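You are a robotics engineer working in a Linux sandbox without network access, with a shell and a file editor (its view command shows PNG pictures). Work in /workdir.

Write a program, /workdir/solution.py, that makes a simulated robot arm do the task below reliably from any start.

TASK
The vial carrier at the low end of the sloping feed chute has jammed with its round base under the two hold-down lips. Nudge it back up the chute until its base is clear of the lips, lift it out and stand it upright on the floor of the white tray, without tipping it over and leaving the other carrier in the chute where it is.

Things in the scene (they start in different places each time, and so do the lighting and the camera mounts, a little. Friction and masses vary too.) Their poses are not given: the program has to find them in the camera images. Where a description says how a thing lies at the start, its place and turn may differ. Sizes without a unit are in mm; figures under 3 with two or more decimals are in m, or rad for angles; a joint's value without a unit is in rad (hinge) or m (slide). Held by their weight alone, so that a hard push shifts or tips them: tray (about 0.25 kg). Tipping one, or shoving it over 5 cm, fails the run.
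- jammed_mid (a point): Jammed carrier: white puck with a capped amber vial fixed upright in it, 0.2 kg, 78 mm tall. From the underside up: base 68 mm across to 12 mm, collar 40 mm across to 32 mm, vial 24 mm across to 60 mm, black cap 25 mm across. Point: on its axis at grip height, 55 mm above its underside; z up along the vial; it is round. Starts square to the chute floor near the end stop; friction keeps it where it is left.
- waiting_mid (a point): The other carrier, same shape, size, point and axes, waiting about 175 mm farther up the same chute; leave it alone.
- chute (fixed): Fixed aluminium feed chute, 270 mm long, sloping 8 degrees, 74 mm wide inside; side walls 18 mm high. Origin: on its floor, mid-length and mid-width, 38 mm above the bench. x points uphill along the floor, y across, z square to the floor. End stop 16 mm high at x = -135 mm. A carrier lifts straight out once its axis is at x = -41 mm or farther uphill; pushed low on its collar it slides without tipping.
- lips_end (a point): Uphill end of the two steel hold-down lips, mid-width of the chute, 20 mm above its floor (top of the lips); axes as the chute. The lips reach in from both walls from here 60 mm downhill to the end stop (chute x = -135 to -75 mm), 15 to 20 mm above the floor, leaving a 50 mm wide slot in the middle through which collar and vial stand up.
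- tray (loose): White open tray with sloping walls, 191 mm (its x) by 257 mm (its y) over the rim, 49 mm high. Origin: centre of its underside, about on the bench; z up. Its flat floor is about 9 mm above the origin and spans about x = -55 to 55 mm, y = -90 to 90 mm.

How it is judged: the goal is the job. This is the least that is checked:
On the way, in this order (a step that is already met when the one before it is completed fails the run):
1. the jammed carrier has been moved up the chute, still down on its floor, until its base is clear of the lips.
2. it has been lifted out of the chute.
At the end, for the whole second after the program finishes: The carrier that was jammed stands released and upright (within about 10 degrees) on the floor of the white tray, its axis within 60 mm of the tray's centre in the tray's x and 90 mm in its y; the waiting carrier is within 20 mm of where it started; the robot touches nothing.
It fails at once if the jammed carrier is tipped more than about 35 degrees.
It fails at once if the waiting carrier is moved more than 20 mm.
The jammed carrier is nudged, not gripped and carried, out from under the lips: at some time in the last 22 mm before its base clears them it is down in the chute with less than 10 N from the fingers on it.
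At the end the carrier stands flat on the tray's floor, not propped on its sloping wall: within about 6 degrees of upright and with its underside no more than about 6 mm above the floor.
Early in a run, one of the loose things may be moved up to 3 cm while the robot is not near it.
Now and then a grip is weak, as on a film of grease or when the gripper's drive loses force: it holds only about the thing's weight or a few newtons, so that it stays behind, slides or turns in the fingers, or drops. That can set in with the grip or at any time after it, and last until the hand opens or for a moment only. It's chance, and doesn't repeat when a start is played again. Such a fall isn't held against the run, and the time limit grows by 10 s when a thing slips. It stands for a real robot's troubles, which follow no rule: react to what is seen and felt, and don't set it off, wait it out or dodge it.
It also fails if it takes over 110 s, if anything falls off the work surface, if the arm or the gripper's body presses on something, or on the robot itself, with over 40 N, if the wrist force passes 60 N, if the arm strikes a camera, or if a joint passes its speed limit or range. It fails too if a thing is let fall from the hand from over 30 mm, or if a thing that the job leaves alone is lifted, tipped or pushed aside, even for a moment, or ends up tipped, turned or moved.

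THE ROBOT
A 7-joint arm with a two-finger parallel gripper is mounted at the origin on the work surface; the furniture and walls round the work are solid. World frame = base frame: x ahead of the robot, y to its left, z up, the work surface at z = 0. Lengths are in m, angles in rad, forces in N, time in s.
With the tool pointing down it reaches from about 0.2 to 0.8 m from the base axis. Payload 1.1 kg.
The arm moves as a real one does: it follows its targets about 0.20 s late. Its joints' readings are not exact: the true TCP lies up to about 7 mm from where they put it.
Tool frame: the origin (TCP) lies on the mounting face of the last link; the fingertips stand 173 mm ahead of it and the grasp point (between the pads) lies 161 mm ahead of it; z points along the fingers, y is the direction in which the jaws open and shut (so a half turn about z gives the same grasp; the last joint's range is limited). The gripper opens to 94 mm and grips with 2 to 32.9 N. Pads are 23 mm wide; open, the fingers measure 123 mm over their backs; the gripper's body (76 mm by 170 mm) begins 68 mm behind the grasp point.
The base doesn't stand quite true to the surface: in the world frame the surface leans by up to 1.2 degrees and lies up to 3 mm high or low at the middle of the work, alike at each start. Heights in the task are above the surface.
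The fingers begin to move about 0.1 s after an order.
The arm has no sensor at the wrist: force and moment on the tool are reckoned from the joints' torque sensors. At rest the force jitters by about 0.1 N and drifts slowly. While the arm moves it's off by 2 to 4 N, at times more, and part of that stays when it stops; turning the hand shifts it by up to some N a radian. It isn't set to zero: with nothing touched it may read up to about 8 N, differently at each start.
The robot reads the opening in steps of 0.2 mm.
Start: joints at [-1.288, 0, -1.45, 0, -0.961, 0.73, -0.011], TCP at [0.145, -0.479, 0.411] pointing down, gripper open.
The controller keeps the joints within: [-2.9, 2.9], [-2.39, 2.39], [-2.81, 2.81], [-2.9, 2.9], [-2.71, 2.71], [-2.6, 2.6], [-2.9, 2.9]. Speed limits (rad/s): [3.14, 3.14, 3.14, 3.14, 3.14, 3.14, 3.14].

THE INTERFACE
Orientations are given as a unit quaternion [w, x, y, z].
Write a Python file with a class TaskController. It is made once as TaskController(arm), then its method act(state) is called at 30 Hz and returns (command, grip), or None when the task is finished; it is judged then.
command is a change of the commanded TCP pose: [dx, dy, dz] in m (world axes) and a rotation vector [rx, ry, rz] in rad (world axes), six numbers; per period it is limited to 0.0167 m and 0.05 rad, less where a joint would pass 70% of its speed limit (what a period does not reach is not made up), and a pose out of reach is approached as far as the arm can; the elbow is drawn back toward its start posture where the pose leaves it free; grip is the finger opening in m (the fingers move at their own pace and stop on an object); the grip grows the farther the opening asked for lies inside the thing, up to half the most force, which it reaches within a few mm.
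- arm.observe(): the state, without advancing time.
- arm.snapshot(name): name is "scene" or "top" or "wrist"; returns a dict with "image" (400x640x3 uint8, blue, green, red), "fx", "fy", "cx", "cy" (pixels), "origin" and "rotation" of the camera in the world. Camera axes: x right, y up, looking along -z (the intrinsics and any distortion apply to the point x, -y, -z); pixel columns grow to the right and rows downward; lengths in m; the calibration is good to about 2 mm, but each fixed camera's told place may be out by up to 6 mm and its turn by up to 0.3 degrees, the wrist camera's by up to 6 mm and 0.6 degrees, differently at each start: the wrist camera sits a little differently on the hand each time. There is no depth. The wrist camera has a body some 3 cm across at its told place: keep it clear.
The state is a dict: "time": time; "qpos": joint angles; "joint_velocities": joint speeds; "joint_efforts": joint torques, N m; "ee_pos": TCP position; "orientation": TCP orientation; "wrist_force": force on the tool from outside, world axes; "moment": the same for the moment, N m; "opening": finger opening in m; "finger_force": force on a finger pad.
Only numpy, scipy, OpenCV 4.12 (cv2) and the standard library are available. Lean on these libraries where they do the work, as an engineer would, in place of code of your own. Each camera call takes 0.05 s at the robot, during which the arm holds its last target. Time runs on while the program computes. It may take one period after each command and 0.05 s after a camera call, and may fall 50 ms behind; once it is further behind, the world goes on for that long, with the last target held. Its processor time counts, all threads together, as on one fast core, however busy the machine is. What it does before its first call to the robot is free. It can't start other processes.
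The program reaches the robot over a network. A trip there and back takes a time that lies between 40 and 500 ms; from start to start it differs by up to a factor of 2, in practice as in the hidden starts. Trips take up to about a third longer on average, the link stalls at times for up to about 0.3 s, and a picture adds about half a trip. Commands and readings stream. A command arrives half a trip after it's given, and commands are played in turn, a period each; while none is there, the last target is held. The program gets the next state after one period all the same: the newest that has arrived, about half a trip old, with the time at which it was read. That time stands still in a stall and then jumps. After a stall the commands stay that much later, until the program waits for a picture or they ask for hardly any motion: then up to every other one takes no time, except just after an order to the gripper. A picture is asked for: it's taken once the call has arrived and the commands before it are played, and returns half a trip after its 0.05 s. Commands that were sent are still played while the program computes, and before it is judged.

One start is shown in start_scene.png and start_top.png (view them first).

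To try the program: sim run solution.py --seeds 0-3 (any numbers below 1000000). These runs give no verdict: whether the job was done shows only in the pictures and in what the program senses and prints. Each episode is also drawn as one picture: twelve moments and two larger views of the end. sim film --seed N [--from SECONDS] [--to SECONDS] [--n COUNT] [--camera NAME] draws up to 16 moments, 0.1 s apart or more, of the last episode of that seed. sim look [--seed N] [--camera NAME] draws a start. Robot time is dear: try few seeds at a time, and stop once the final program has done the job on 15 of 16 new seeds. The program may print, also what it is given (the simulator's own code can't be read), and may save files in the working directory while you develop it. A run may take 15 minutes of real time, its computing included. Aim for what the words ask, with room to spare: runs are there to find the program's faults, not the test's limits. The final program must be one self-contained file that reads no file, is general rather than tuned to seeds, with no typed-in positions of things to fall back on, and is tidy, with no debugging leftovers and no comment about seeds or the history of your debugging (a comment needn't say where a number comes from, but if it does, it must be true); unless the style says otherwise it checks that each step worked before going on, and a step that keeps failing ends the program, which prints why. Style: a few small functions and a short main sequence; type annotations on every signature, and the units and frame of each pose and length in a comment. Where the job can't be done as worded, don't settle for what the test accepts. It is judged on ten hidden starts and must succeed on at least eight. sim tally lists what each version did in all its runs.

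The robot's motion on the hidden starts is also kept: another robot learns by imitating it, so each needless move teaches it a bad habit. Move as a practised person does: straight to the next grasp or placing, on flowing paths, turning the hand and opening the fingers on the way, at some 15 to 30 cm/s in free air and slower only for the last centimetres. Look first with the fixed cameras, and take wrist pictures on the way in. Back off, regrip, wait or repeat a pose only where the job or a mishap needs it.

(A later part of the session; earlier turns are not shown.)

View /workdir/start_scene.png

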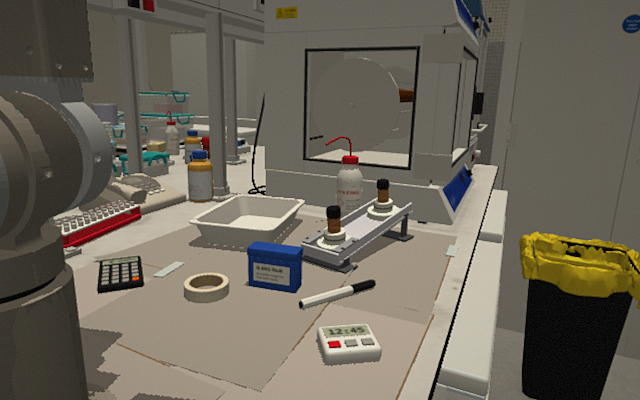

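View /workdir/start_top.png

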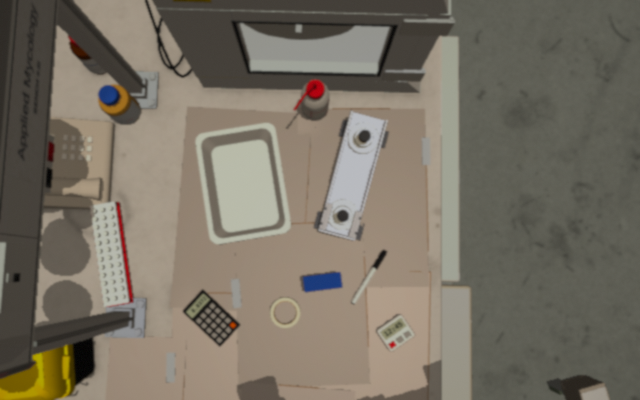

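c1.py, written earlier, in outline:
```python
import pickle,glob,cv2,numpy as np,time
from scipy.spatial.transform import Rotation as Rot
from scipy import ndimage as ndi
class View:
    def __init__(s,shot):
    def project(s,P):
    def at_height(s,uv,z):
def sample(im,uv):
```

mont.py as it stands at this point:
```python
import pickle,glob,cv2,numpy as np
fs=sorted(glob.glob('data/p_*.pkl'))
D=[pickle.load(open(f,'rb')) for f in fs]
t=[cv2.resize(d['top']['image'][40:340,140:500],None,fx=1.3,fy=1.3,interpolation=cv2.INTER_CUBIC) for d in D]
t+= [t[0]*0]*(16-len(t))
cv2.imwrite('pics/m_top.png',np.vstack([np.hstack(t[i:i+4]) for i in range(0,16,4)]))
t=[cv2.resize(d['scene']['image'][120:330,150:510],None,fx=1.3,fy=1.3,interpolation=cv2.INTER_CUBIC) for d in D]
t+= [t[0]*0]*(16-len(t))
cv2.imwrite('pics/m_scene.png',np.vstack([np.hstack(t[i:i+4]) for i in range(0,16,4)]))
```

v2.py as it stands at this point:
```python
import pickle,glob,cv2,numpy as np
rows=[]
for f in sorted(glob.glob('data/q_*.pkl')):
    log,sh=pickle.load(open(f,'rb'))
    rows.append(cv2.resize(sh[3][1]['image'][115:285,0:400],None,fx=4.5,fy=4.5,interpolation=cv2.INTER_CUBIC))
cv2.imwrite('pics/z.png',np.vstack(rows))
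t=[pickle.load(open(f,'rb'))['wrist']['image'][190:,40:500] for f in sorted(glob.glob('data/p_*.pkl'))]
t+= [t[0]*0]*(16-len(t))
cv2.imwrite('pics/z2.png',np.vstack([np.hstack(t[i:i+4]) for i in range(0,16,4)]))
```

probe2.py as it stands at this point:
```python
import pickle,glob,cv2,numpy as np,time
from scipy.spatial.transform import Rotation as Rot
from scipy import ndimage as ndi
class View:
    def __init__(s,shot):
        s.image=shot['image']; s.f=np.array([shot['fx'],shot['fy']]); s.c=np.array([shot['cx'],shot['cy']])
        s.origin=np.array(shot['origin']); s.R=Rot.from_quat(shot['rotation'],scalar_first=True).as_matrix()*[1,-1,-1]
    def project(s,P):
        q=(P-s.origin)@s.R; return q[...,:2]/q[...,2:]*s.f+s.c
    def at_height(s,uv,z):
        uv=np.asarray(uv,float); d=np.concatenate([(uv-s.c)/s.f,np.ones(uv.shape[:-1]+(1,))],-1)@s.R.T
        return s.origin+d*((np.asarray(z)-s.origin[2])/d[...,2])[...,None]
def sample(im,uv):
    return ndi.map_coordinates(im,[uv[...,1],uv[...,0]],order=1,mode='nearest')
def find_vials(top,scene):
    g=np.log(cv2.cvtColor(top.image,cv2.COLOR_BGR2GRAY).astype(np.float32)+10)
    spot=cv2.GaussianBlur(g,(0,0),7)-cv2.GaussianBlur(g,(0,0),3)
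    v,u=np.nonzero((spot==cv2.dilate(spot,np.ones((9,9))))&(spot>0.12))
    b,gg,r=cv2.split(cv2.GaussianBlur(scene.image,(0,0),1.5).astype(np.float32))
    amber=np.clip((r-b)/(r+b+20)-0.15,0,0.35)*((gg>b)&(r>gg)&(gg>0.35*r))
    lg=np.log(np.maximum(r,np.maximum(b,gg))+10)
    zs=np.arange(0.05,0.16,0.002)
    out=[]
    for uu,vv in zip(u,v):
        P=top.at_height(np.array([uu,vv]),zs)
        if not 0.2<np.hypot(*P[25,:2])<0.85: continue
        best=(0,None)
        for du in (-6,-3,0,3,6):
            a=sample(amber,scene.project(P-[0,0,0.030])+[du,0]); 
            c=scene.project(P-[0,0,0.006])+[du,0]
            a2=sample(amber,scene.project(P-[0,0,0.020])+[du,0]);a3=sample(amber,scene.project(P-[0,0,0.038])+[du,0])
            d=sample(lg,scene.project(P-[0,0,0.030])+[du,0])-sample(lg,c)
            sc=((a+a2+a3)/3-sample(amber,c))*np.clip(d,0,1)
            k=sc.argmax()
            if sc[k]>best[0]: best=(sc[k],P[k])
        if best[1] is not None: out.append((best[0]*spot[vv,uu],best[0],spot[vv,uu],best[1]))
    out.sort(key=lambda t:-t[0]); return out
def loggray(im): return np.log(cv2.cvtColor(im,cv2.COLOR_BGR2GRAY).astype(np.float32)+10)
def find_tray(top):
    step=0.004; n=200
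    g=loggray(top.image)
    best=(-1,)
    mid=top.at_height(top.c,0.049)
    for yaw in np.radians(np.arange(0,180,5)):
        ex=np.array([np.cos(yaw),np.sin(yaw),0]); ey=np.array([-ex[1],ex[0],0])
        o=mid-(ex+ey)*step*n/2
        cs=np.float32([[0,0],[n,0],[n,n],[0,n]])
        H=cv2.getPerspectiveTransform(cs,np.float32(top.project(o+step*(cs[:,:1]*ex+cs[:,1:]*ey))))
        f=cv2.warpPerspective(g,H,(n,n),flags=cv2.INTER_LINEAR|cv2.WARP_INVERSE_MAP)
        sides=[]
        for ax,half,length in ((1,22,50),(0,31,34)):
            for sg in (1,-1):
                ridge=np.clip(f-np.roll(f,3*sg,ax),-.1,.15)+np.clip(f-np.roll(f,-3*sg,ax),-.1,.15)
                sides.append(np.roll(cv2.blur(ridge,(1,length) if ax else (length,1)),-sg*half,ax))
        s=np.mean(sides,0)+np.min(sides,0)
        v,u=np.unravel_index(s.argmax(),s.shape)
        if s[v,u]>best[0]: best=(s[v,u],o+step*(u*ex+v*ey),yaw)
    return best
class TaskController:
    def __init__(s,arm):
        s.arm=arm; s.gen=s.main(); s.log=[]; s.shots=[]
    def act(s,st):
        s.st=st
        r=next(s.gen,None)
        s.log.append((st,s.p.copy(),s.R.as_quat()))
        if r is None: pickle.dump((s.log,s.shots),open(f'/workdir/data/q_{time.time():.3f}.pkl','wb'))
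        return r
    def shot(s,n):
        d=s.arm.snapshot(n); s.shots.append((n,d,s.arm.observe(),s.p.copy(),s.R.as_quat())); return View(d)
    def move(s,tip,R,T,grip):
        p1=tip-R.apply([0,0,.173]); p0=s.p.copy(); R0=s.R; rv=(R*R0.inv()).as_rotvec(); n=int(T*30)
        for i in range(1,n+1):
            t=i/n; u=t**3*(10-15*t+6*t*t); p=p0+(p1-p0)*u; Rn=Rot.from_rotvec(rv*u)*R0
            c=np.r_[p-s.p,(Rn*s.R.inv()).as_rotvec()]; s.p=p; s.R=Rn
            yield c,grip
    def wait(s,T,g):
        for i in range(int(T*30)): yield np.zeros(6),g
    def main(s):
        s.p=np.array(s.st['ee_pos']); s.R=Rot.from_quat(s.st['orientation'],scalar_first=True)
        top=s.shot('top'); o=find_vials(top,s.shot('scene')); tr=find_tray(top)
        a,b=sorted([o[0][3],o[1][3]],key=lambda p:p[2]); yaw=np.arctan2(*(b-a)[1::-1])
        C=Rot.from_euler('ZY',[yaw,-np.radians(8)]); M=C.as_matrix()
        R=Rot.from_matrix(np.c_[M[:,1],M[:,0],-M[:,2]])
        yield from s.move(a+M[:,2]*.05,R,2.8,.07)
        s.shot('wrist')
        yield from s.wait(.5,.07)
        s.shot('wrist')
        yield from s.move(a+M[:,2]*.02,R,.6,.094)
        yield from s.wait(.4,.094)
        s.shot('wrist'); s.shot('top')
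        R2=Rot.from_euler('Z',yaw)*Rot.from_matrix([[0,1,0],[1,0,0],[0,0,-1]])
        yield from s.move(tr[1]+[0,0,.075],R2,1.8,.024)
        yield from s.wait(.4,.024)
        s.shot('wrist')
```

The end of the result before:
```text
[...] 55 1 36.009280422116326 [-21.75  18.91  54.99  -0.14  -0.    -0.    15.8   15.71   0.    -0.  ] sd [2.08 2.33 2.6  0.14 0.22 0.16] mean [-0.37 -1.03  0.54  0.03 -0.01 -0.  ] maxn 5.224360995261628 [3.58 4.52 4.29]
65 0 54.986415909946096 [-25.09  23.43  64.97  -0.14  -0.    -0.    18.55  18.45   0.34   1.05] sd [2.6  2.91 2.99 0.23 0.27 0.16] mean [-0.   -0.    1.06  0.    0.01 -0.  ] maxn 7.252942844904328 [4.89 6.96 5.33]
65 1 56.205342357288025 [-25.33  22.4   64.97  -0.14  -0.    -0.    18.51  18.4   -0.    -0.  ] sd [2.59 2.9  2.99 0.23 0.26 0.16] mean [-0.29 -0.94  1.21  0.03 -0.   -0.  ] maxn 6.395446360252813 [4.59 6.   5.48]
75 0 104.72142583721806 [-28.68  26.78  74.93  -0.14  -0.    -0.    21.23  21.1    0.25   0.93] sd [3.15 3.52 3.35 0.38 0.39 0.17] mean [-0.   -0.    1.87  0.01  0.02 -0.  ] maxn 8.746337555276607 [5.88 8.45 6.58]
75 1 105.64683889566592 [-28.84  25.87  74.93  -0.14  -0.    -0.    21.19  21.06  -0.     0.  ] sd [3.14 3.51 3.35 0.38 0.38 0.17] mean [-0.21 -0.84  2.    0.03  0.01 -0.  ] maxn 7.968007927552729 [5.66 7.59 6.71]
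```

```bash
cd /workdir; cat > vis.py <<'E'
"""Nudge the jammed vial carrier out from under the chute's lips and stand it in the tray.

The open hand straddles the carrier with its jaws along the chute. The downhill finger pushes
the collar up the chute, then the hand rises to the vial, grips it and carries it to the tray.

Lengths are in m, angles in rad, forces in N, times in s, picture coordinates in pixels.
A Pose maps a thing's own frame into the world frame unless its comment says otherwise:
  chute    origin on its floor, mid-length and mid-width; x uphill, z square to the floor
  carrier  origin at the centre of its underside; z up the vial
  tray     origin at the centre of its underside; y along its length, z up
  hand     origin midway between the fingertips; x along the jaws' travel, z toward the wrist
  camera   x right, y down, z ahead
"""
from collections.abc import Callable, Generator, Sequence
from itertools import combinations
from typing import Any, NamedTuple

import cv2
import numpy as np
from scipy import ndimage, optimize
from scipy.spatial.transform import RigidTransform as Pose
from scipy.spatial.transform import Rotation

Array = np.ndarray
Steps = Generator[tuple[Array, float], None, Any]  # yields one (command, grip) per period

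# Chute, in its own frame.
SLOPE = np.radians(8)
CHUTE_HEIGHT = 0.038  # of its origin above the bench
CHUTE_HALF = (0.135, 0.041)  # half length, half width over the walls
LIPS_END_X, LIPS_TOP_Z, SLOT_HALF, WALL_TOP_Z = -0.075, 0.020, 0.025, 0.018
SCREWS_X, SCREWS_Y, SCREW_RADIUS = (-0.1225, -0.0875), 0.039, 0.003  # heads on the lips
AT_STOP_X, CLEAR_X = -0.101, -0.041  # a carrier's axis at the end stop, and clear of the lips
CARRIER_SPACING = 0.175

# Carrier, in its own frame: (radius, height) of its circular edges.
BASE, COLLAR, VIAL_FOOT = (0.034, 0.012), (0.020, 0.032), (0.012, 0.032)
CAP_FOOT, CAP = (0.0125, 0.060), (0.0125, 0.078)

# Tray, in its own frame: (half x, half y, corner radius, height) of its outlines.
RIM_OUTER = (0.0935, 0.1265, 0.025, 0.049)
RIM_INNER = (0.080, 0.113, 0.020, 0.049)
TRAY_FLOOR = (0.063, 0.097, 0.015, 0.009)

# The four holes of the plate on the hand, in the wrist camera's told frame, measured in pictures.
PLATE_CENTRE, PLATE_TILT, HOLE_SPACING = np.array([-0.0198, 0.0178, 0.050]), -0.14, 0.01445


class Failure(Exception):
    """A step that cannot be completed; the text says why."""


def pose(x: float = 0, y: float = 0, z: float = 0, yaw: float = 0, pitch: float = 0, roll: float = 0) -> Pose:
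    """A shift (m) and turn (rad) in the frame of whatever it is multiplied onto."""
    return Pose.from_components([x, y, z], Rotation.from_euler("ZYX", [yaw, pitch, roll]))


def heading(frame: Pose) -> float:
    """The direction of a frame's x axis about the world's z (rad)."""
    return float(frame.rotation.as_euler("ZYX")[0])


# ---------------------------------------------------------------- pictures

class View:
    """One picture and the camera that took it."""

    def __init__(self, shot: dict[str, Any]) -> None:
        self.image = shot["image"].astype(np.float32)
        self.focal = np.array([shot["fx"], shot["fy"]])
        self.centre = np.array([shot["cx"], shot["cy"]])
        turn = Rotation.from_quat(shot["rotation"], scalar_first=True)
        self.camera = Pose.from_components(shot["origin"], turn) * pose(roll=np.pi)
        self.visible = np.ones(self.image.shape[:2], np.float32)  # 0 where the hand hides the scene

    def project(self, points: Array) -> Array:
        """World points (..., 3) to pixels (..., 2)."""
        matrix = self.camera.as_matrix()
        local = (points - matrix[:3, 3]) @ matrix[:3, :3]
        return local[..., :2] / local[..., 2:] * self.focal + self.centre

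    def at_height(self, pixel: Array, z: float | Array) -> Array:
        """The world point(s) seen at a pixel, at world height(s) z."""
        ray = self.camera.rotation.apply([*((pixel - self.centre) / self.focal), 1])
        origin = self.camera.translation
        return origin + np.multiply.outer((z - origin[2]) / ray[2], ray)

    def shade(self) -> Array:
        """Log of the blue channel, where white parts stand out from brown paper and amber glass."""
        return np.log(self.image[..., 0] + 15)

    def edges(self, blur: float) -> Array:
        """The gradient (rows, columns, 2), scaled so that faint and strong edges count about alike."""
        smooth = cv2.GaussianBlur(self.shade(), (0, 0), blur)
        dx, dy = (cv2.Sobel(smooth, -1, *order, scale=blur / 8) for order in ((1, 0), (0, 1)))
        reach = 2 * round(2 * blur) + 1
        scale = self.visible / (cv2.dilate(cv2.magnitude(dx, dy), np.ones((reach, reach))) + 0.02)
        return cv2.merge([dx * scale, dy * scale])


def sample(image: Array, pixels: Array) -> Array:
    """An image's values at pixels (m, n, 2); zero outside it."""
    return cv2.remap(image, pixels.astype(np.float32), None, cv2.INTER_LINEAR)


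# ---------------------------------------------------------------- outlines
# An outline has a row per edge point: position (m, the thing's frame), tangent, and polarity:
# +1 if brighter inside (to the left of the tangent, seen from above), -1 if darker, 0 if either.

def outline(corners: Array | Sequence[Sequence[float]], count: int, polarity: int = 0) -> Array:
    """Points evenly spaced along a polyline."""
    corners = np.asarray(corners)
    run = np.r_[0, np.cumsum(np.linalg.norm(np.diff(corners, axis=0), axis=1))]
    along = (np.arange(count) + 0.5) / count * run[-1]
    before, after = (np.column_stack([np.interp(along + step, run, c) for c in corners.T]) for step in (-2e-4, 2e-4))
    return np.column_stack([(before + after) / 2, after - before, np.full(count, polarity)])


def circle(radius: float, z: float, x: float = 0, y: float = 0) -> Array:
    """A closed anticlockwise polyline."""
    angle = np.linspace(0, 2 * np.pi, 49)
    return np.column_stack([x + radius * np.cos(angle), y + radius * np.sin(angle), np.full(49, z)])


def rounded_box(half_x: float, half_y: float, radius: float, z: float) -> Array:
    """A closed anticlockwise polyline."""
    ring = circle(radius, z)
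    ring[:, :2] += np.sign(ring[:, :2]) * [half_x - radius, half_y - radius]
    return np.vstack([ring[:-1], ring[:1]])


def tray_outline() -> Array:
    """Both edges of the rim and the edge of the floor."""
    return np.vstack([outline(rounded_box(*RIM_OUTER), 60, 1), outline(rounded_box(*RIM_INNER), 80, -1),
                      outline(rounded_box(*TRAY_FLOOR), 60, 1)])


def chute_outline() -> Array:
    """The lips with their screws, and the tops of the side walls."""
    length, width = CHUTE_HALF
    parts = []
    for side in (1, -1):
        lip = [(-length, side * SLOT_HALF), (LIPS_END_X, side * SLOT_HALF), (LIPS_END_X, side * width), (-length, side * width)]
        parts.append(outline([(x, y, LIPS_TOP_Z) for x, y in lip], 40))
        parts.append(outline([(x, side * width, WALL_TOP_Z) for x in (LIPS_END_X, length)], 25))
        parts += [outline(circle(SCREW_RADIUS, LIPS_TOP_Z + 0.001, x, side * SCREWS_Y), 20, -1) for x in SCREWS_X]
    return np.vstack(parts)


def vial_outline(view: View, carrier: Pose) -> Array:
    """The dark silhouette of vial and cap, as this camera sees it."""
    points = np.vstack([circle(*edge) for edge in (VIAL_FOOT, CAP_FOOT, CAP)])
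    hull = cv2.convexHull(view.project(carrier.apply(points)).astype(np.float32), clockwise=True, returnPoints=False)
    return outline(points[np.append(hull, hull[0])], 80, -1)


def align(view: View, edges: Array, guess: Pose, reach: Sequence[float], step: Sequence[float],
          blur: float = 1.0) -> tuple[Pose, float]:
    """The pose near `guess` that lays an outline best on the picture's edges, and its score (at most 1).

    `reach` and `step` give the search grid as (x, y, z, turn about x, y, z) in the guess's frame.
    A coordinate with zero step is held; one with zero reach is only polished.
    """
    field, matrix = view.edges(blur), guess.as_matrix()
    points, polarity = edges[:, :3], edges[:, 6]
    along = view.project(guess.apply(points + edges[:, 3:6])) - view.project(guess.apply(points))
    inward = along[:, ::-1] * [1, -1] / np.linalg.norm(along, axis=1, keepdims=True)
    unit = np.eye(6)[np.flatnonzero(step)] * step

    def cost(steps: Array) -> Array:
        moves = np.atleast_2d(steps) @ unit
        turned = points @ Rotation.from_rotvec(moves[:, 3:]).as_matrix().transpose(0, 2, 1)
        seen = sample(field, view.project((turned + moves[:, None, :3]) @ matrix[:3, :3].T + matrix[:3, 3]))
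        across = seen[..., 0] * inward[:, 0] + seen[..., 1] * inward[:, 1]
        return -np.where(polarity, polarity * across, np.abs(across)).mean(axis=1)

    axes = [np.arange(-round(r / s), round(r / s) + 1.0) for r, s in zip(reach, step) if s]
    grid = np.stack(np.meshgrid(*axes), axis=-1).reshape(-1, len(axes))
    start = grid[cost(grid).argmin()]
    simplex = np.vstack([start, start + 0.7 * np.eye(len(axes))])
    best = optimize.minimize(lambda steps: cost(steps)[0], start, method="Nelder-Mead",
                             options={"initial_simplex": simplex, "xatol": 0.05, "fatol": 1e-3})
    move = best.x @ unit
    return guess * Pose.from_components(move[:3], Rotation.from_rotvec(move[3:])), -float(best.fun)


# ---------------------------------------------------------------- finding things

def wrist_view(shot: dict[str, Any]) -> View:
    """A wrist picture, its camera pose corrected by the four holes in the plate on the hand."""
    view = View(shot)
    plate = view.camera * pose(*PLATE_CENTRE, roll=PLATE_TILT + np.pi)
    half = HOLE_SPACING / 2
    holes = np.vstack([outline(circle(0.001, 0, x, y), 12, -1) for x in (-half, half) for y in (-half, half)])
    seen, _ = align(view, holes, plate, (0.006, 0.006, 0.006, 0, 0, 0), (0.0006, 0.0006, 0.002, 0, 0, 0), blur=2)
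    seen, score = align(view, holes, seen, [0] * 6, (0.0002, 0.0002, 0.0006, 0, 0, 0.005))
    if score < 0.4:
        raise Failure("the wrist camera does not show the plate on the hand")
    view.camera = plate * seen.inv() * view.camera
    border = np.array([[-1.9, 1.85, 0], [1.9, 1.85, 0], [1.9, -3, 0], [-1.9, -3, 0]]) * half
    cv2.fillConvexPoly(view.visible, view.project(plate.apply(border)).astype(np.int32), 0)
    return view
E
cat > t1.py <<'E'
import pickle,glob,time,vis
from vis import *
import c1,c2
np.set_printoptions(precision=2,suppress=True,linewidth=200)
def draw(view,items,sc=2):
    im=cv2.resize(view.image.astype(np.uint8),None,fx=sc,fy=sc,interpolation=cv2.INTER_CUBIC)
    for e,p in items:
        for u in view.project(p.apply(e[:,:3])): cv2.circle(im,tuple(np.round((u+.5)*sc-.5).astype(int).tolist()),1,(0,255,0),-1)
    return im
if __name__=='__main__':
  dims=[]
  for f in sorted(glob.glob('data/p_*.pkl')):
    d=pickle.load(open(f,'rb')); t=time.process_time(); w=wrist_view(d['wrist']); e=View(d['wrist']).camera.inv()*w.camera
    b=c2.find_tray(c1.View(d['top'])); top=View(d['top'])
    tr,s=align(top,tray_outline(),pose(*b[1][:2],0,b[2]),(.032,.032,0,0,0,.05),(.004,.004,0,0,0,.05),1.5)
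    row=[]
    for box,pol in ((RIM_OUTER,1),(RIM_INNER,-1),(TRAY_FLOOR,1)):
        best=max((align(top,outline(rounded_box(box[0]+a,box[1]+b,*box[2:]),150,pol),tr,[0]*6,(.001,.001,0,0,0,0))[1],a,b) for a in np.arange(-.004,.0041,.001) for b in np.arange(-.004,.0041,.001))
        row+=[box[0]+best[1],box[1]+best[2]]
    dims.append(row)
    print(e.translation*1000,e.rotation.as_rotvec(degrees=True),round(s,2),np.array(row)*1000)
  print(np.mean(dims,0)*1000)
  ims=[]
  for f in sorted(glob.glob('data/q_*.pkl')):
    log,sh=pickle.load(open(f,'rb'))
    o=c1.find_vials(c1.View(sh[0][1]),c1.View(sh[1][1])); a,b=sorted([o[0][3],o[1][3]],key=lambda p:p[2]); yaw=np.arctan2(*(b-a)[1::-1])
    g=pose(*a,yaw,-SLOPE)*pose(0,0,-.078)
    for k in (2,3,4):
        w=wrist_view(sh[k][1]); t=time.process_time()
        c,s=align(w,vial_outline(w,g),g,(.03,.03,0,0,0,0),(.002,.002,0,0,0,0),2)
        E=chute_outline(); E[:,0]-=AT_STOP_X
        ch,s2=align(w,E,c,(.008,.005,.012,0,0,.02),(.0015,.0015,.004,0,0,.02),1.2)
        c=pose(); cc=ch*pose(0,0,0)
        c,s3=align(w,vial_outline(w,ch),ch,(.01,.005,0,0,0,0),(.0015,.0015,0,0,0,0))
        print(s,s2,s3,ch.translation*1000,np.degrees(heading(ch)),(ch.inv()*c).translation*1000,time.process_time()-t)
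        if k==3:
            X,Y=np.meshgrid(np.arange(-145,-25,1/8)/1000,np.arange(50,-50,-1/8)/1000)
            r=sample(w.image,w.project((ch*pose(-AT_STOP_X)).apply(np.stack([X,Y,X*0+.02],-1).reshape(-1,3)).reshape(*X.shape,3))).astype(np.uint8)
            for p in chute_outline(): cv2.circle(r,(int((p[0]*1000+145)*8),int((50-p[1]*1000)*8)),2,(0,255,0),-1)
            ims.append(np.hstack([r,draw(w,[(vial_outline(w,c),c)],4)[400:1200,600:1500]]))
  cv2.imwrite('pics/z.png',np.vstack(ims))
E
python3 t1.py
```

View /workdir/pics/z.png

```text
[ 3.6  -1.67  0.14] [0.   0.05 0.37] 0.73 [ 90.5 125.5  78.  113.   65.  100. ]
[-2.33 -2.6   1.03] [-0.    0.06  0.43] 0.64 [ 92.5 126.5  79.  114.   66.  100. ]
[-0.55  0.34  2.3 ] [-0.    0.05  0.35] 0.72 [ 90.5 125.5  78.  114.   65.  100. ]
[-0.79 -3.2  -1.66] [ 0.   -0.03 -0.23] 0.65 [ 91.5 126.5  79.  114.   61.  101. ]
[-0.03  2.7  -3.98] [0.   0.06 0.44] 0.74 [ 90.5 125.5  78.  113.   65.  100. ]
[-1.54  4.65 -1.24] [-0.   -0.02 -0.17] 0.72 [ 90.5 124.5  78.  113.   65.   99. ]
[-1.86 -0.59  3.71] [-0.    0.05  0.33] 0.7 [ 90.5 126.5  78.  114.   65.  100. ]
[1.89 0.24 0.9 ] [-0.    0.03  0.25] 0.74 [ 90.5 125.5  78.  114.   65.  100. ]
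[-2.07 -0.53  1.25] [-0.    0.01  0.08] 0.72 [ 90.5 126.5  78.  113.   65.  100. ]
[ 1.99 -1.13  0.54] [-0.   -0.04 -0.25] 0.7 [ 91.5 126.5  79.  114.   66.  101. ]
[ 3.16 -1.87 -3.39] [-0.    0.06  0.45] 0.75 [ 90.5 126.5  79.  114.   66.  100. ]
[-0.99 -3.18 -3.2 ] [-0.   -0.02 -0.16] 0.7 [ 91.5 126.5  79.  114.   66.   93. ]
[-0.16  1.31  3.81] [0.   0.02 0.15] 0.73 [ 90.5 125.5  78.  113.   65.  100. ]
[-2.44 -0.82  2.11] [-0. -0. -0.] 0.71 [ 90.5 126.5  78.  114.   65.  100. ]
[ 90.86 126.    78.36 113.64  65.    99.57]
0.7279036341588581 0.44284479246519265 0.6497744063160928 [462.68  66.27  24.53] 3.1966367427020503 [ 4.88  0.29 -0.  ] 0.09515451800000108
0.7496763586503394 0.43568501131267084 0.6486662337708389 [462.51  66.23  24.86] 3.245532604462247 [5.07 0.14 0.  ] 0.07178939100000292
0.6315246702353162 0.44271082974746806 0.49747595778521614 [462.56  65.8   25.72] 3.294820959955557 [4.67 0.58 0.  ] 0.06555128899999829
0.6738689647899756 0.24262657710618557 0.6227956111847248 [492.71 -51.06  24.68] -18.56697967162074 [ 1.43 -3.64  0.  ] 0.058977799000000886
0.7051414604001431 0.23303490156632314 0.5438301890178117 [490.15 -49.22  35.05] -17.70001216877477 [ 2.28 -6.59  0.  ] 0.06235648599999877
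0.584938753679593 0.25032449064111734 0.601111678258077 [491.79 -54.05  12.03] -17.03590253308231 [3.81 2.82 0.  ] 0.06432891400000074
```

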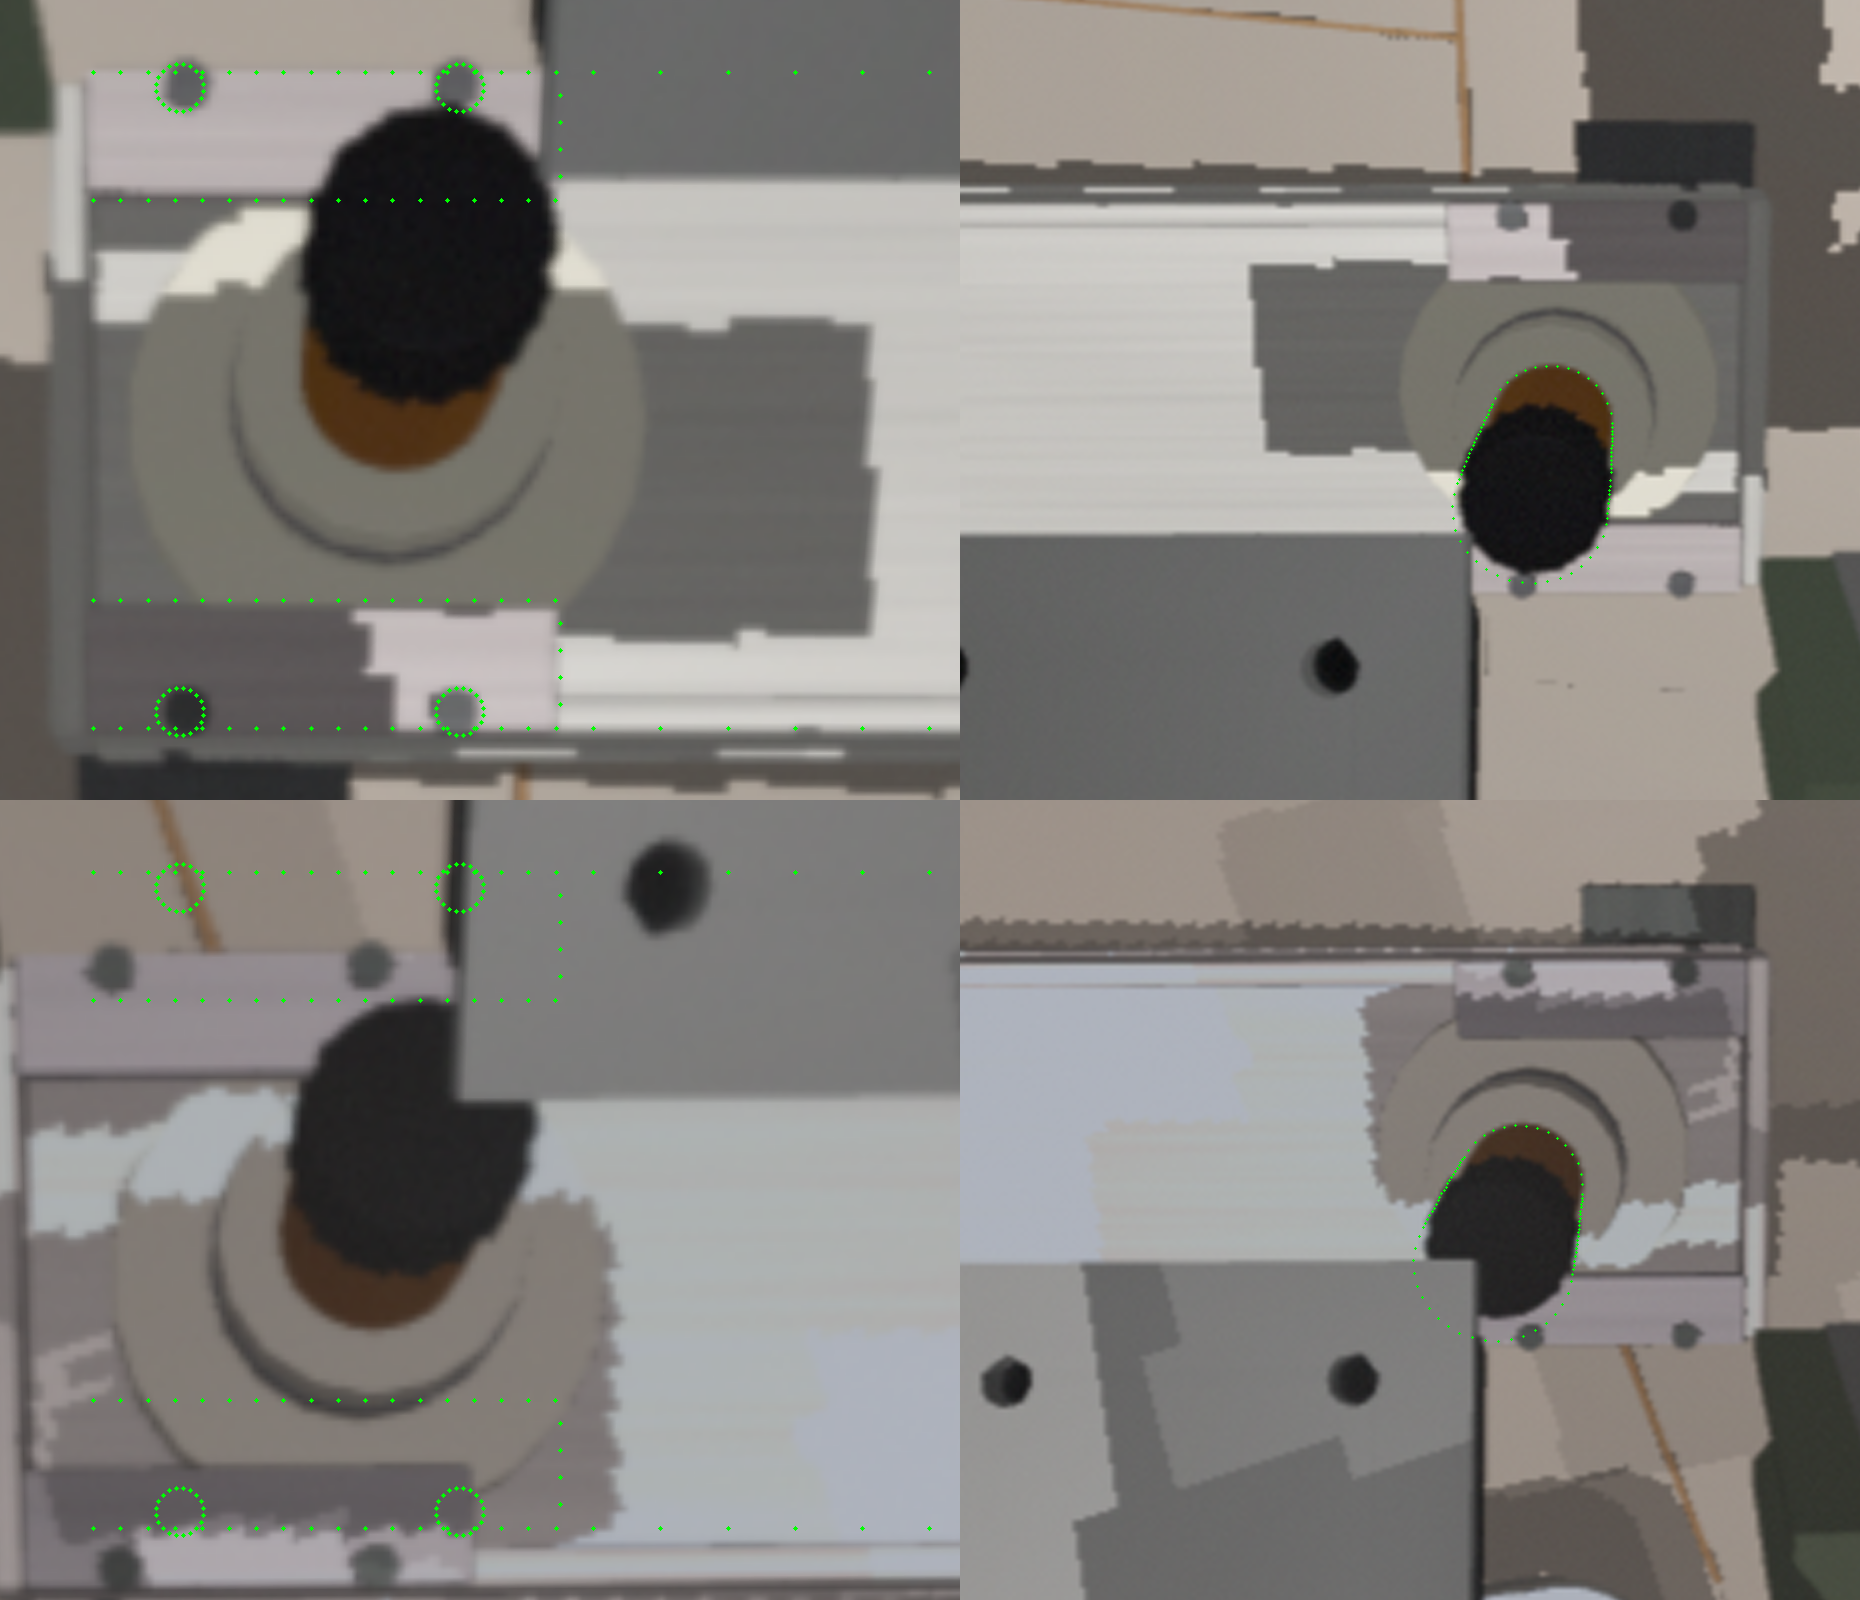

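```bash
cd /workdir; python3 - <<'E'
s=open('probe2.py').read()
s=s[:s.index("        yield from s.move(a+M[:,2]*.05")].replace("data/q_","data/r_")
s+='''        for k,(o,T) in enumerate((([.03,0,.06],2.6),([.08,.06,.05],.8),([-.04,.06,.03],1.),([.04,.0,.02],.9))):
            yield from s.move(a+M@o,R,T,.06)
            yield from s.wait(.3,.06)
            s.shot('wrist')
        yield from s.move(a+M[:,2]*.012,R,.8,0.0)
        yield from s.wait(.6,0.0)
        f0=s.st['wrist_force'].copy()
        for i in range(200):
            d=-M[:,2]*.004/30; s.p=s.p+d
            yield np.r_[d,0,0,0],0.0
            if s.st['wrist_force'][2]-f0[2]>6: break
        yield from s.wait(.6,0.0)
        yield from s.move(a+M[:,2]*.02,R,.6,0.0)
'''
open('probe3.py','w').write(s)
E
sim run probe3.py --seeds 3-5
cat > v3.py <<'E'
from t1 import *
import matplotlib
E
cat > v3.py <<'E'
from t1 import *
rows=[]
for f in sorted(glob.glob('data/r_*.pkl')):
    log,sh=pickle.load(open(f,'rb'))
    rows.append(np.hstack([s[1]['image'][60:330,80:550] for s in sh[2:]]))
    print(f)
    for st,p,q in log[-110::4]:
        R=Rotation.from_quat(st['orientation'],scalar_first=True)
        print(round(st['time'],2),(p+Rotation.from_quat(q).apply([0,0,.173]))*1000,(st['ee_pos']+R.apply([0,0,.173]))*1000,st['wrist_force'],round(st['opening'],4),round(st['finger_force'],1))
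cv2.imwrite('pics/z.png',np.vstack(rows))
E
python3 v3.py
```

View /workdir/pics/z.png

```text
seed 3: ran (16.72 s, 0.11 s of it while the program computed)
  peaks (forces smoothed over 0.04 s; joint_speed as a share of its limit): {'wrist_N': 17.06, 'joint_speed': 0.42}
seed 4: ran (18.03 s, 0.07 s of it while the program computed)
  peaks (forces smoothed over 0.04 s; joint_speed as a share of its limit): {'wrist_N': 16.67, 'joint_speed': 0.44}
seed 5: ran (18.37 s, 0.06 s of it while the program computed)
  peaks (forces smoothed over 0.04 s; joint_speed as a share of its limit): {'wrist_N': 16.15, 'joint_speed': 0.52}
seed 3 drawn, picture: /workdir/pics/film_19_3.png
seed 4 drawn, picture: /workdir/pics/film_19_4.png
seed 5 drawn, picture: /workdir/pics/film_19_5.png
3 run
data/r_1799217285.114.pkl
11.38 [458.08  63.8  106.6 ] [458.09  63.83 111.08] [ 1.49 -0.27  0.57] 0.0004 0.0
11.51 [458.15  63.81 106.07] [458.06  63.79 109.77] [ 1.22  0.06 -0.12] 0.0004 0.0
11.68 [458.22  63.81 105.55] [458.01  63.32 108.34] [ 0.96 -0.11  0.24] 0.0004 0.0
11.78 [458.3   63.82 105.02] [458.05  63.35 107.8 ] [ 0.96 -0.14  0.32] 0.0004 0.0
11.9 [458.37  63.82 104.49] [458.12  63.35 107.2 ] [ 1.02 -0.11 -0.12] 0.0004 0.0
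12.07 [458.45  63.82 103.96] [458.21  63.35 106.55] [ 1.06 -0.17  0.06] 0.0004 0.0
12.19 [458.52  63.83 103.43] [458.26  63.36 106.06] [1.39 0.09 0.13] 0.0004 0.0
12.34 [458.59  63.83 102.9 ] [458.35  63.39 105.49] [ 1.35 -0.16  0.06] 0.0004 0.0
12.44 [458.67  63.84 102.38] [458.4   63.39 105.11] [ 1.26 -0.19  0.36] 0.0004 0.0
12.58 [458.74  63.84 101.85] [458.5   63.4  104.57] [ 1.46  0.3  -0.09] 0.0004 0.0
12.73 [458.82  63.85 101.32] [458.56  63.43 103.92] [ 1.04 -0.3  -0.07] 0.0004 0.0
12.85 [458.89  63.85 100.79] [458.63  63.43 103.44] [0.94 0.03 0.22] 0.0004 0.0
12.97 [458.97  63.85 100.26] [458.69  63.45 102.98] [ 0.99  0.   -0.31] 0.0004 0.0
13.14 [459.04  63.86  99.74] [458.81  63.47 102.31] [ 0.8   0.3  -0.12] 0.0004 0.0
13.28 [459.11  63.86  99.21] [458.87  63.48 101.76] [ 0.64 -0.21 -0.  ] 0.0004 0.0
13.39 [459.19  63.87  98.68] [458.93  63.49 101.24] [ 1.13  0.25 -0.64] 0.0004 0.0
13.54 [459.26  63.87  98.15] [459.01  63.51 100.66] [ 1.13  0.56 -0.13] 0.0004 0.0
13.62 [459.34  63.87  97.62] [459.03  63.5  100.54] [0.44 0.34 2.26] 0.0004 1.3
13.79 [459.41  63.88  97.1 ] [459.06  63.51 100.49] [-1.5   0.18  6.81] 0.0004 3.6
13.94 [459.41  63.88  97.1 ] [459.07  63.51 100.46] [-2.88 -0.01 10.06] 0.0004 5.4
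14.07 [459.41  63.88  97.1 ] [459.06  63.5  100.41] [-4.3  -0.06 13.45] 0.0004 7.2
14.2 [459.41  63.88  97.1 ] [459.08  63.52 100.41] [-5.02 -0.04 15.04] 0.0004 8.0
14.32 [459.41  63.88  97.1 ] [459.07  63.51 100.4 ] [-5.26 -0.16 15.44] 0.0004 8.2
14.47 [459.37  63.88  97.36] [459.1   63.51 100.43] [-5.24 -0.3  15.58] 0.0004 8.2
14.61 [458.74  63.84 101.86] [459.08  63.51 100.41] [-5.23 -0.03 15.58] 0.0004 8.2
14.74 [457.49  63.77 110.8 ] [459.08  63.5  100.41] [-5.46 -0.14 15.52] 0.0004 8.3
14.85 [456.47  63.71 118.07] [459.09  63.51 100.42] [-5.53 -0.09 15.59] 0.0004 8.3
14.93 [456.22  63.7  119.81] [459.08  63.52 100.41] [-5.41 -0.17 15.62] 0.0004 8.3
data/r_1799217286.318.pkl
12.7 [480.03 -46.96 104.75] [479.64 -47.14 107.91] [-4.46  3.43 -0.79] 0.0004 0.0
12.82 [480.1  -46.98 104.23] [479.7  -47.13 107.34] [-4.26  3.05 -1.05] 0.0004 0.0
12.98 [480.17 -47.   103.7 ] [479.81 -47.13 106.66] [-4.45  3.01 -0.69] 0.0004 0.0
13.12 [480.24 -47.02 103.17] [479.88 -47.14 106.04] [-4.71  3.09 -0.74] 0.0004 0.0
13.26 [480.31 -47.05 102.64] [479.95 -47.14 105.48] [-4.56  3.45 -0.51] 0.0004 0.0
13.35 [480.38 -47.07 102.11] [480.02 -47.12 105.14] [-4.47  3.46 -0.19] 0.0004 0.0
13.49 [480.45 -47.09 101.58] [480.08 -47.13 104.62] [-4.46  3.5  -0.42] 0.0004 0.0
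13.6 [480.52 -47.11 101.06] [480.15 -47.13 104.22] [-4.48  3.51 -0.3 ] 0.0004 0.0
13.75 [480.59 -47.13 100.53] [480.22 -47.14 103.62] [-4.24  3.51 -0.66] 0.0004 0.0
13.82 [480.66 -47.15 100.  ] [480.27 -47.13 103.31] [-4.21  3.49 -0.74] 0.0004 0.0
14.03 [480.74 -47.18  99.47] [480.39 -47.13 102.45] [-4.04  3.23 -0.29] 0.0004 0.0
14.19 [480.81 -47.2   98.94] [480.46 -47.14 101.76] [-3.91  3.33 -0.55] 0.0004 0.0
14.32 [480.88 -47.22  98.42] [480.53 -47.14 101.27] [-3.97  3.55 -0.89] 0.0004 0.0
14.46 [480.95 -47.24  97.89] [480.61 -47.15 100.8 ] [-3.98  3.45 -0.79] 0.0004 0.0
14.57 [481.02 -47.26  97.36] [480.66 -47.13 100.36] [-3.97  3.46 -0.72] 0.0004 0.0
14.69 [481.09 -47.28  96.83] [480.74 -47.14  99.89] [-3.9   3.49 -0.54] 0.0004 0.0
14.85 [481.16 -47.31  96.3 ] [480.8  -47.13  99.18] [-4.13  3.05 -0.35] 0.0004 0.0
14.99 [481.23 -47.33  95.77] [480.9  -47.14  98.78] [-4.65  2.91  1.47] 0.0004 1.1
15.1 [481.3  -47.35  95.25] [480.91 -47.14  98.74] [-5.72  2.75  3.77] 0.0004 2.3
15.22 [481.3  -47.35  95.25] [480.94 -47.14  98.72] [-7.23  3.08  6.87] 0.0004 4.0
15.37 [481.3  -47.35  95.25] [480.96 -47.14  98.68] [-8.06  3.13  9.31] 0.0004 5.2
15.47 [481.3  -47.35  95.25] [480.99 -47.15  98.65] [-9.25  3.4  11.72] 0.0004 6.5
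15.57 [481.3  -47.35  95.25] [481.01 -47.15  98.65] [-9.98  3.4  13.41] 0.0004 7.4
15.79 [481.27 -47.34  95.53] [481.05 -47.16  98.65] [-10.73   3.56  14.7 ] 0.0004 7.9
15.92 [480.61 -47.14 100.4 ] [481.05 -47.15  98.65] [-10.6    3.57  14.5 ] 0.0004 8.0
15.98 [479.31 -46.74 110.06] [481.04 -47.17  98.64] [-10.64   3.55  14.6 ] 0.0004 8.0
16.18 [478.25 -46.42 117.93] [481.05 -47.15  98.66] [-10.83   3.55  14.74] 0.0004 8.0
16.31 [478.   -46.34 119.81] [481.06 -47.15  98.66] [-10.83   3.52  14.58] 0.0004 8.0
data/r_1799217286.503.pkl
13.07 [486.85 113.29 109.28] [486.53 113.2  113.08] [ 1.25 -3.52 -0.31] 0.0004 0.0
13.2 [486.92 113.28 108.75] [486.5  113.2  112.04] [ 1.44 -3.71 -0.86] 0.0004 0.0
13.33 [487.   113.27 108.23] [486.55 113.23 111.34] [ 1.83 -4.17 -0.78] 0.0004 0.0
13.46 [487.07 113.26 107.7 ] [486.6  113.25 110.82] [ 1.43 -4.36 -1.08] 0.0004 0.0
13.58 [487.14 113.24 107.17] [486.67 113.27 110.38] [ 1.29 -4.1  -1.27] 0.0004 0.0
13.7 [487.22 113.23 106.64] [486.73 113.31 109.88] [ 1.39 -4.13 -1.38] 0.0004 0.0
13.82 [487.29 113.22 106.11] [486.73 113.31 109.51] [ 1.63 -4.13 -1.34] 0.0004 0.0
13.99 [487.36 113.21 105.58] [486.87 113.36 108.92] [ 1.6  -4.26 -0.44] 0.0004 0.0
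14.06 [487.44 113.2  105.06] [486.91 113.37 108.55] [ 1.64 -4.57 -0.54] 0.0004 0.0
14.27 [487.51 113.19 104.53] [486.99 113.4  107.53] [ 1.7  -4.03 -0.63] 0.0004 0.0
14.39 [487.58 113.17 104.  ] [487.04 113.44 107.16] [ 1.48 -4.   -1.14] 0.0004 0.0
14.53 [487.66 113.16 103.47] [487.14 113.45 106.72] [ 1.09 -3.89 -0.77] 0.0004 0.0
14.65 [487.73 113.15 102.94] [487.18 113.5  106.11] [ 1.43 -3.56 -1.07] 0.0004 0.0
14.78 [487.8  113.14 102.42] [487.22 113.53 105.51] [ 0.91 -4.17 -0.5 ] 0.0004 0.0
14.92 [487.88 113.13 101.89] [487.29 113.53 105.02] [ 0.78 -3.79  0.03] 0.0004 0.0
15.05 [487.95 113.12 101.36] [487.38 113.58 104.62] [ 0.29 -3.93  0.25] 0.0004 0.0
15.2 [488.02 113.1  100.83] [487.44 113.61 103.87] [-0.08 -3.44 -0.07] 0.0004 0.0
15.26 [488.1  113.09 100.3 ] [487.6  113.09 103.62] [ 0.06 -3.16 -0.08] 0.0004 0.0
15.47 [488.17 113.08  99.77] [487.82 112.47 103.33] [-1.75 -1.77  3.7 ] 0.0004 2.3
15.6 [488.17 113.08  99.77] [487.83 112.49 103.3 ] [-2.8  -1.77  6.41] 0.0004 3.8
15.72 [488.17 113.08  99.77] [487.83 112.48 103.26] [-3.94 -2.2   9.26] 0.0004 5.1
15.86 [488.17 113.08  99.77] [487.84 112.49 103.24] [-4.92 -2.25 11.87] 0.0004 6.6
15.95 [488.17 113.08  99.77] [487.83 112.49 103.21] [-5.81 -2.3  13.45] 0.0004 7.4
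16.12 [488.13 113.09 100.05] [487.84 112.5  103.23] [-6.21 -2.43 14.16] 0.0004 7.7
16.23 [487.47 113.19 104.82] [487.85 112.49 103.23] [-6.18 -2.57 14.14] 0.0004 7.7
16.38 [486.16 113.4  114.27] [487.84 112.5  103.21] [-6.26 -2.51 14.28] 0.0004 7.7
16.51 [485.09 113.57 121.97] [487.84 112.5  103.22] [-6.13 -2.35 14.2 ] 0.0004 7.8
16.65 [484.84 113.61 123.81] [487.86 112.49 103.22] [-6.15 -2.38 14.2 ] 0.0004 7.8
```

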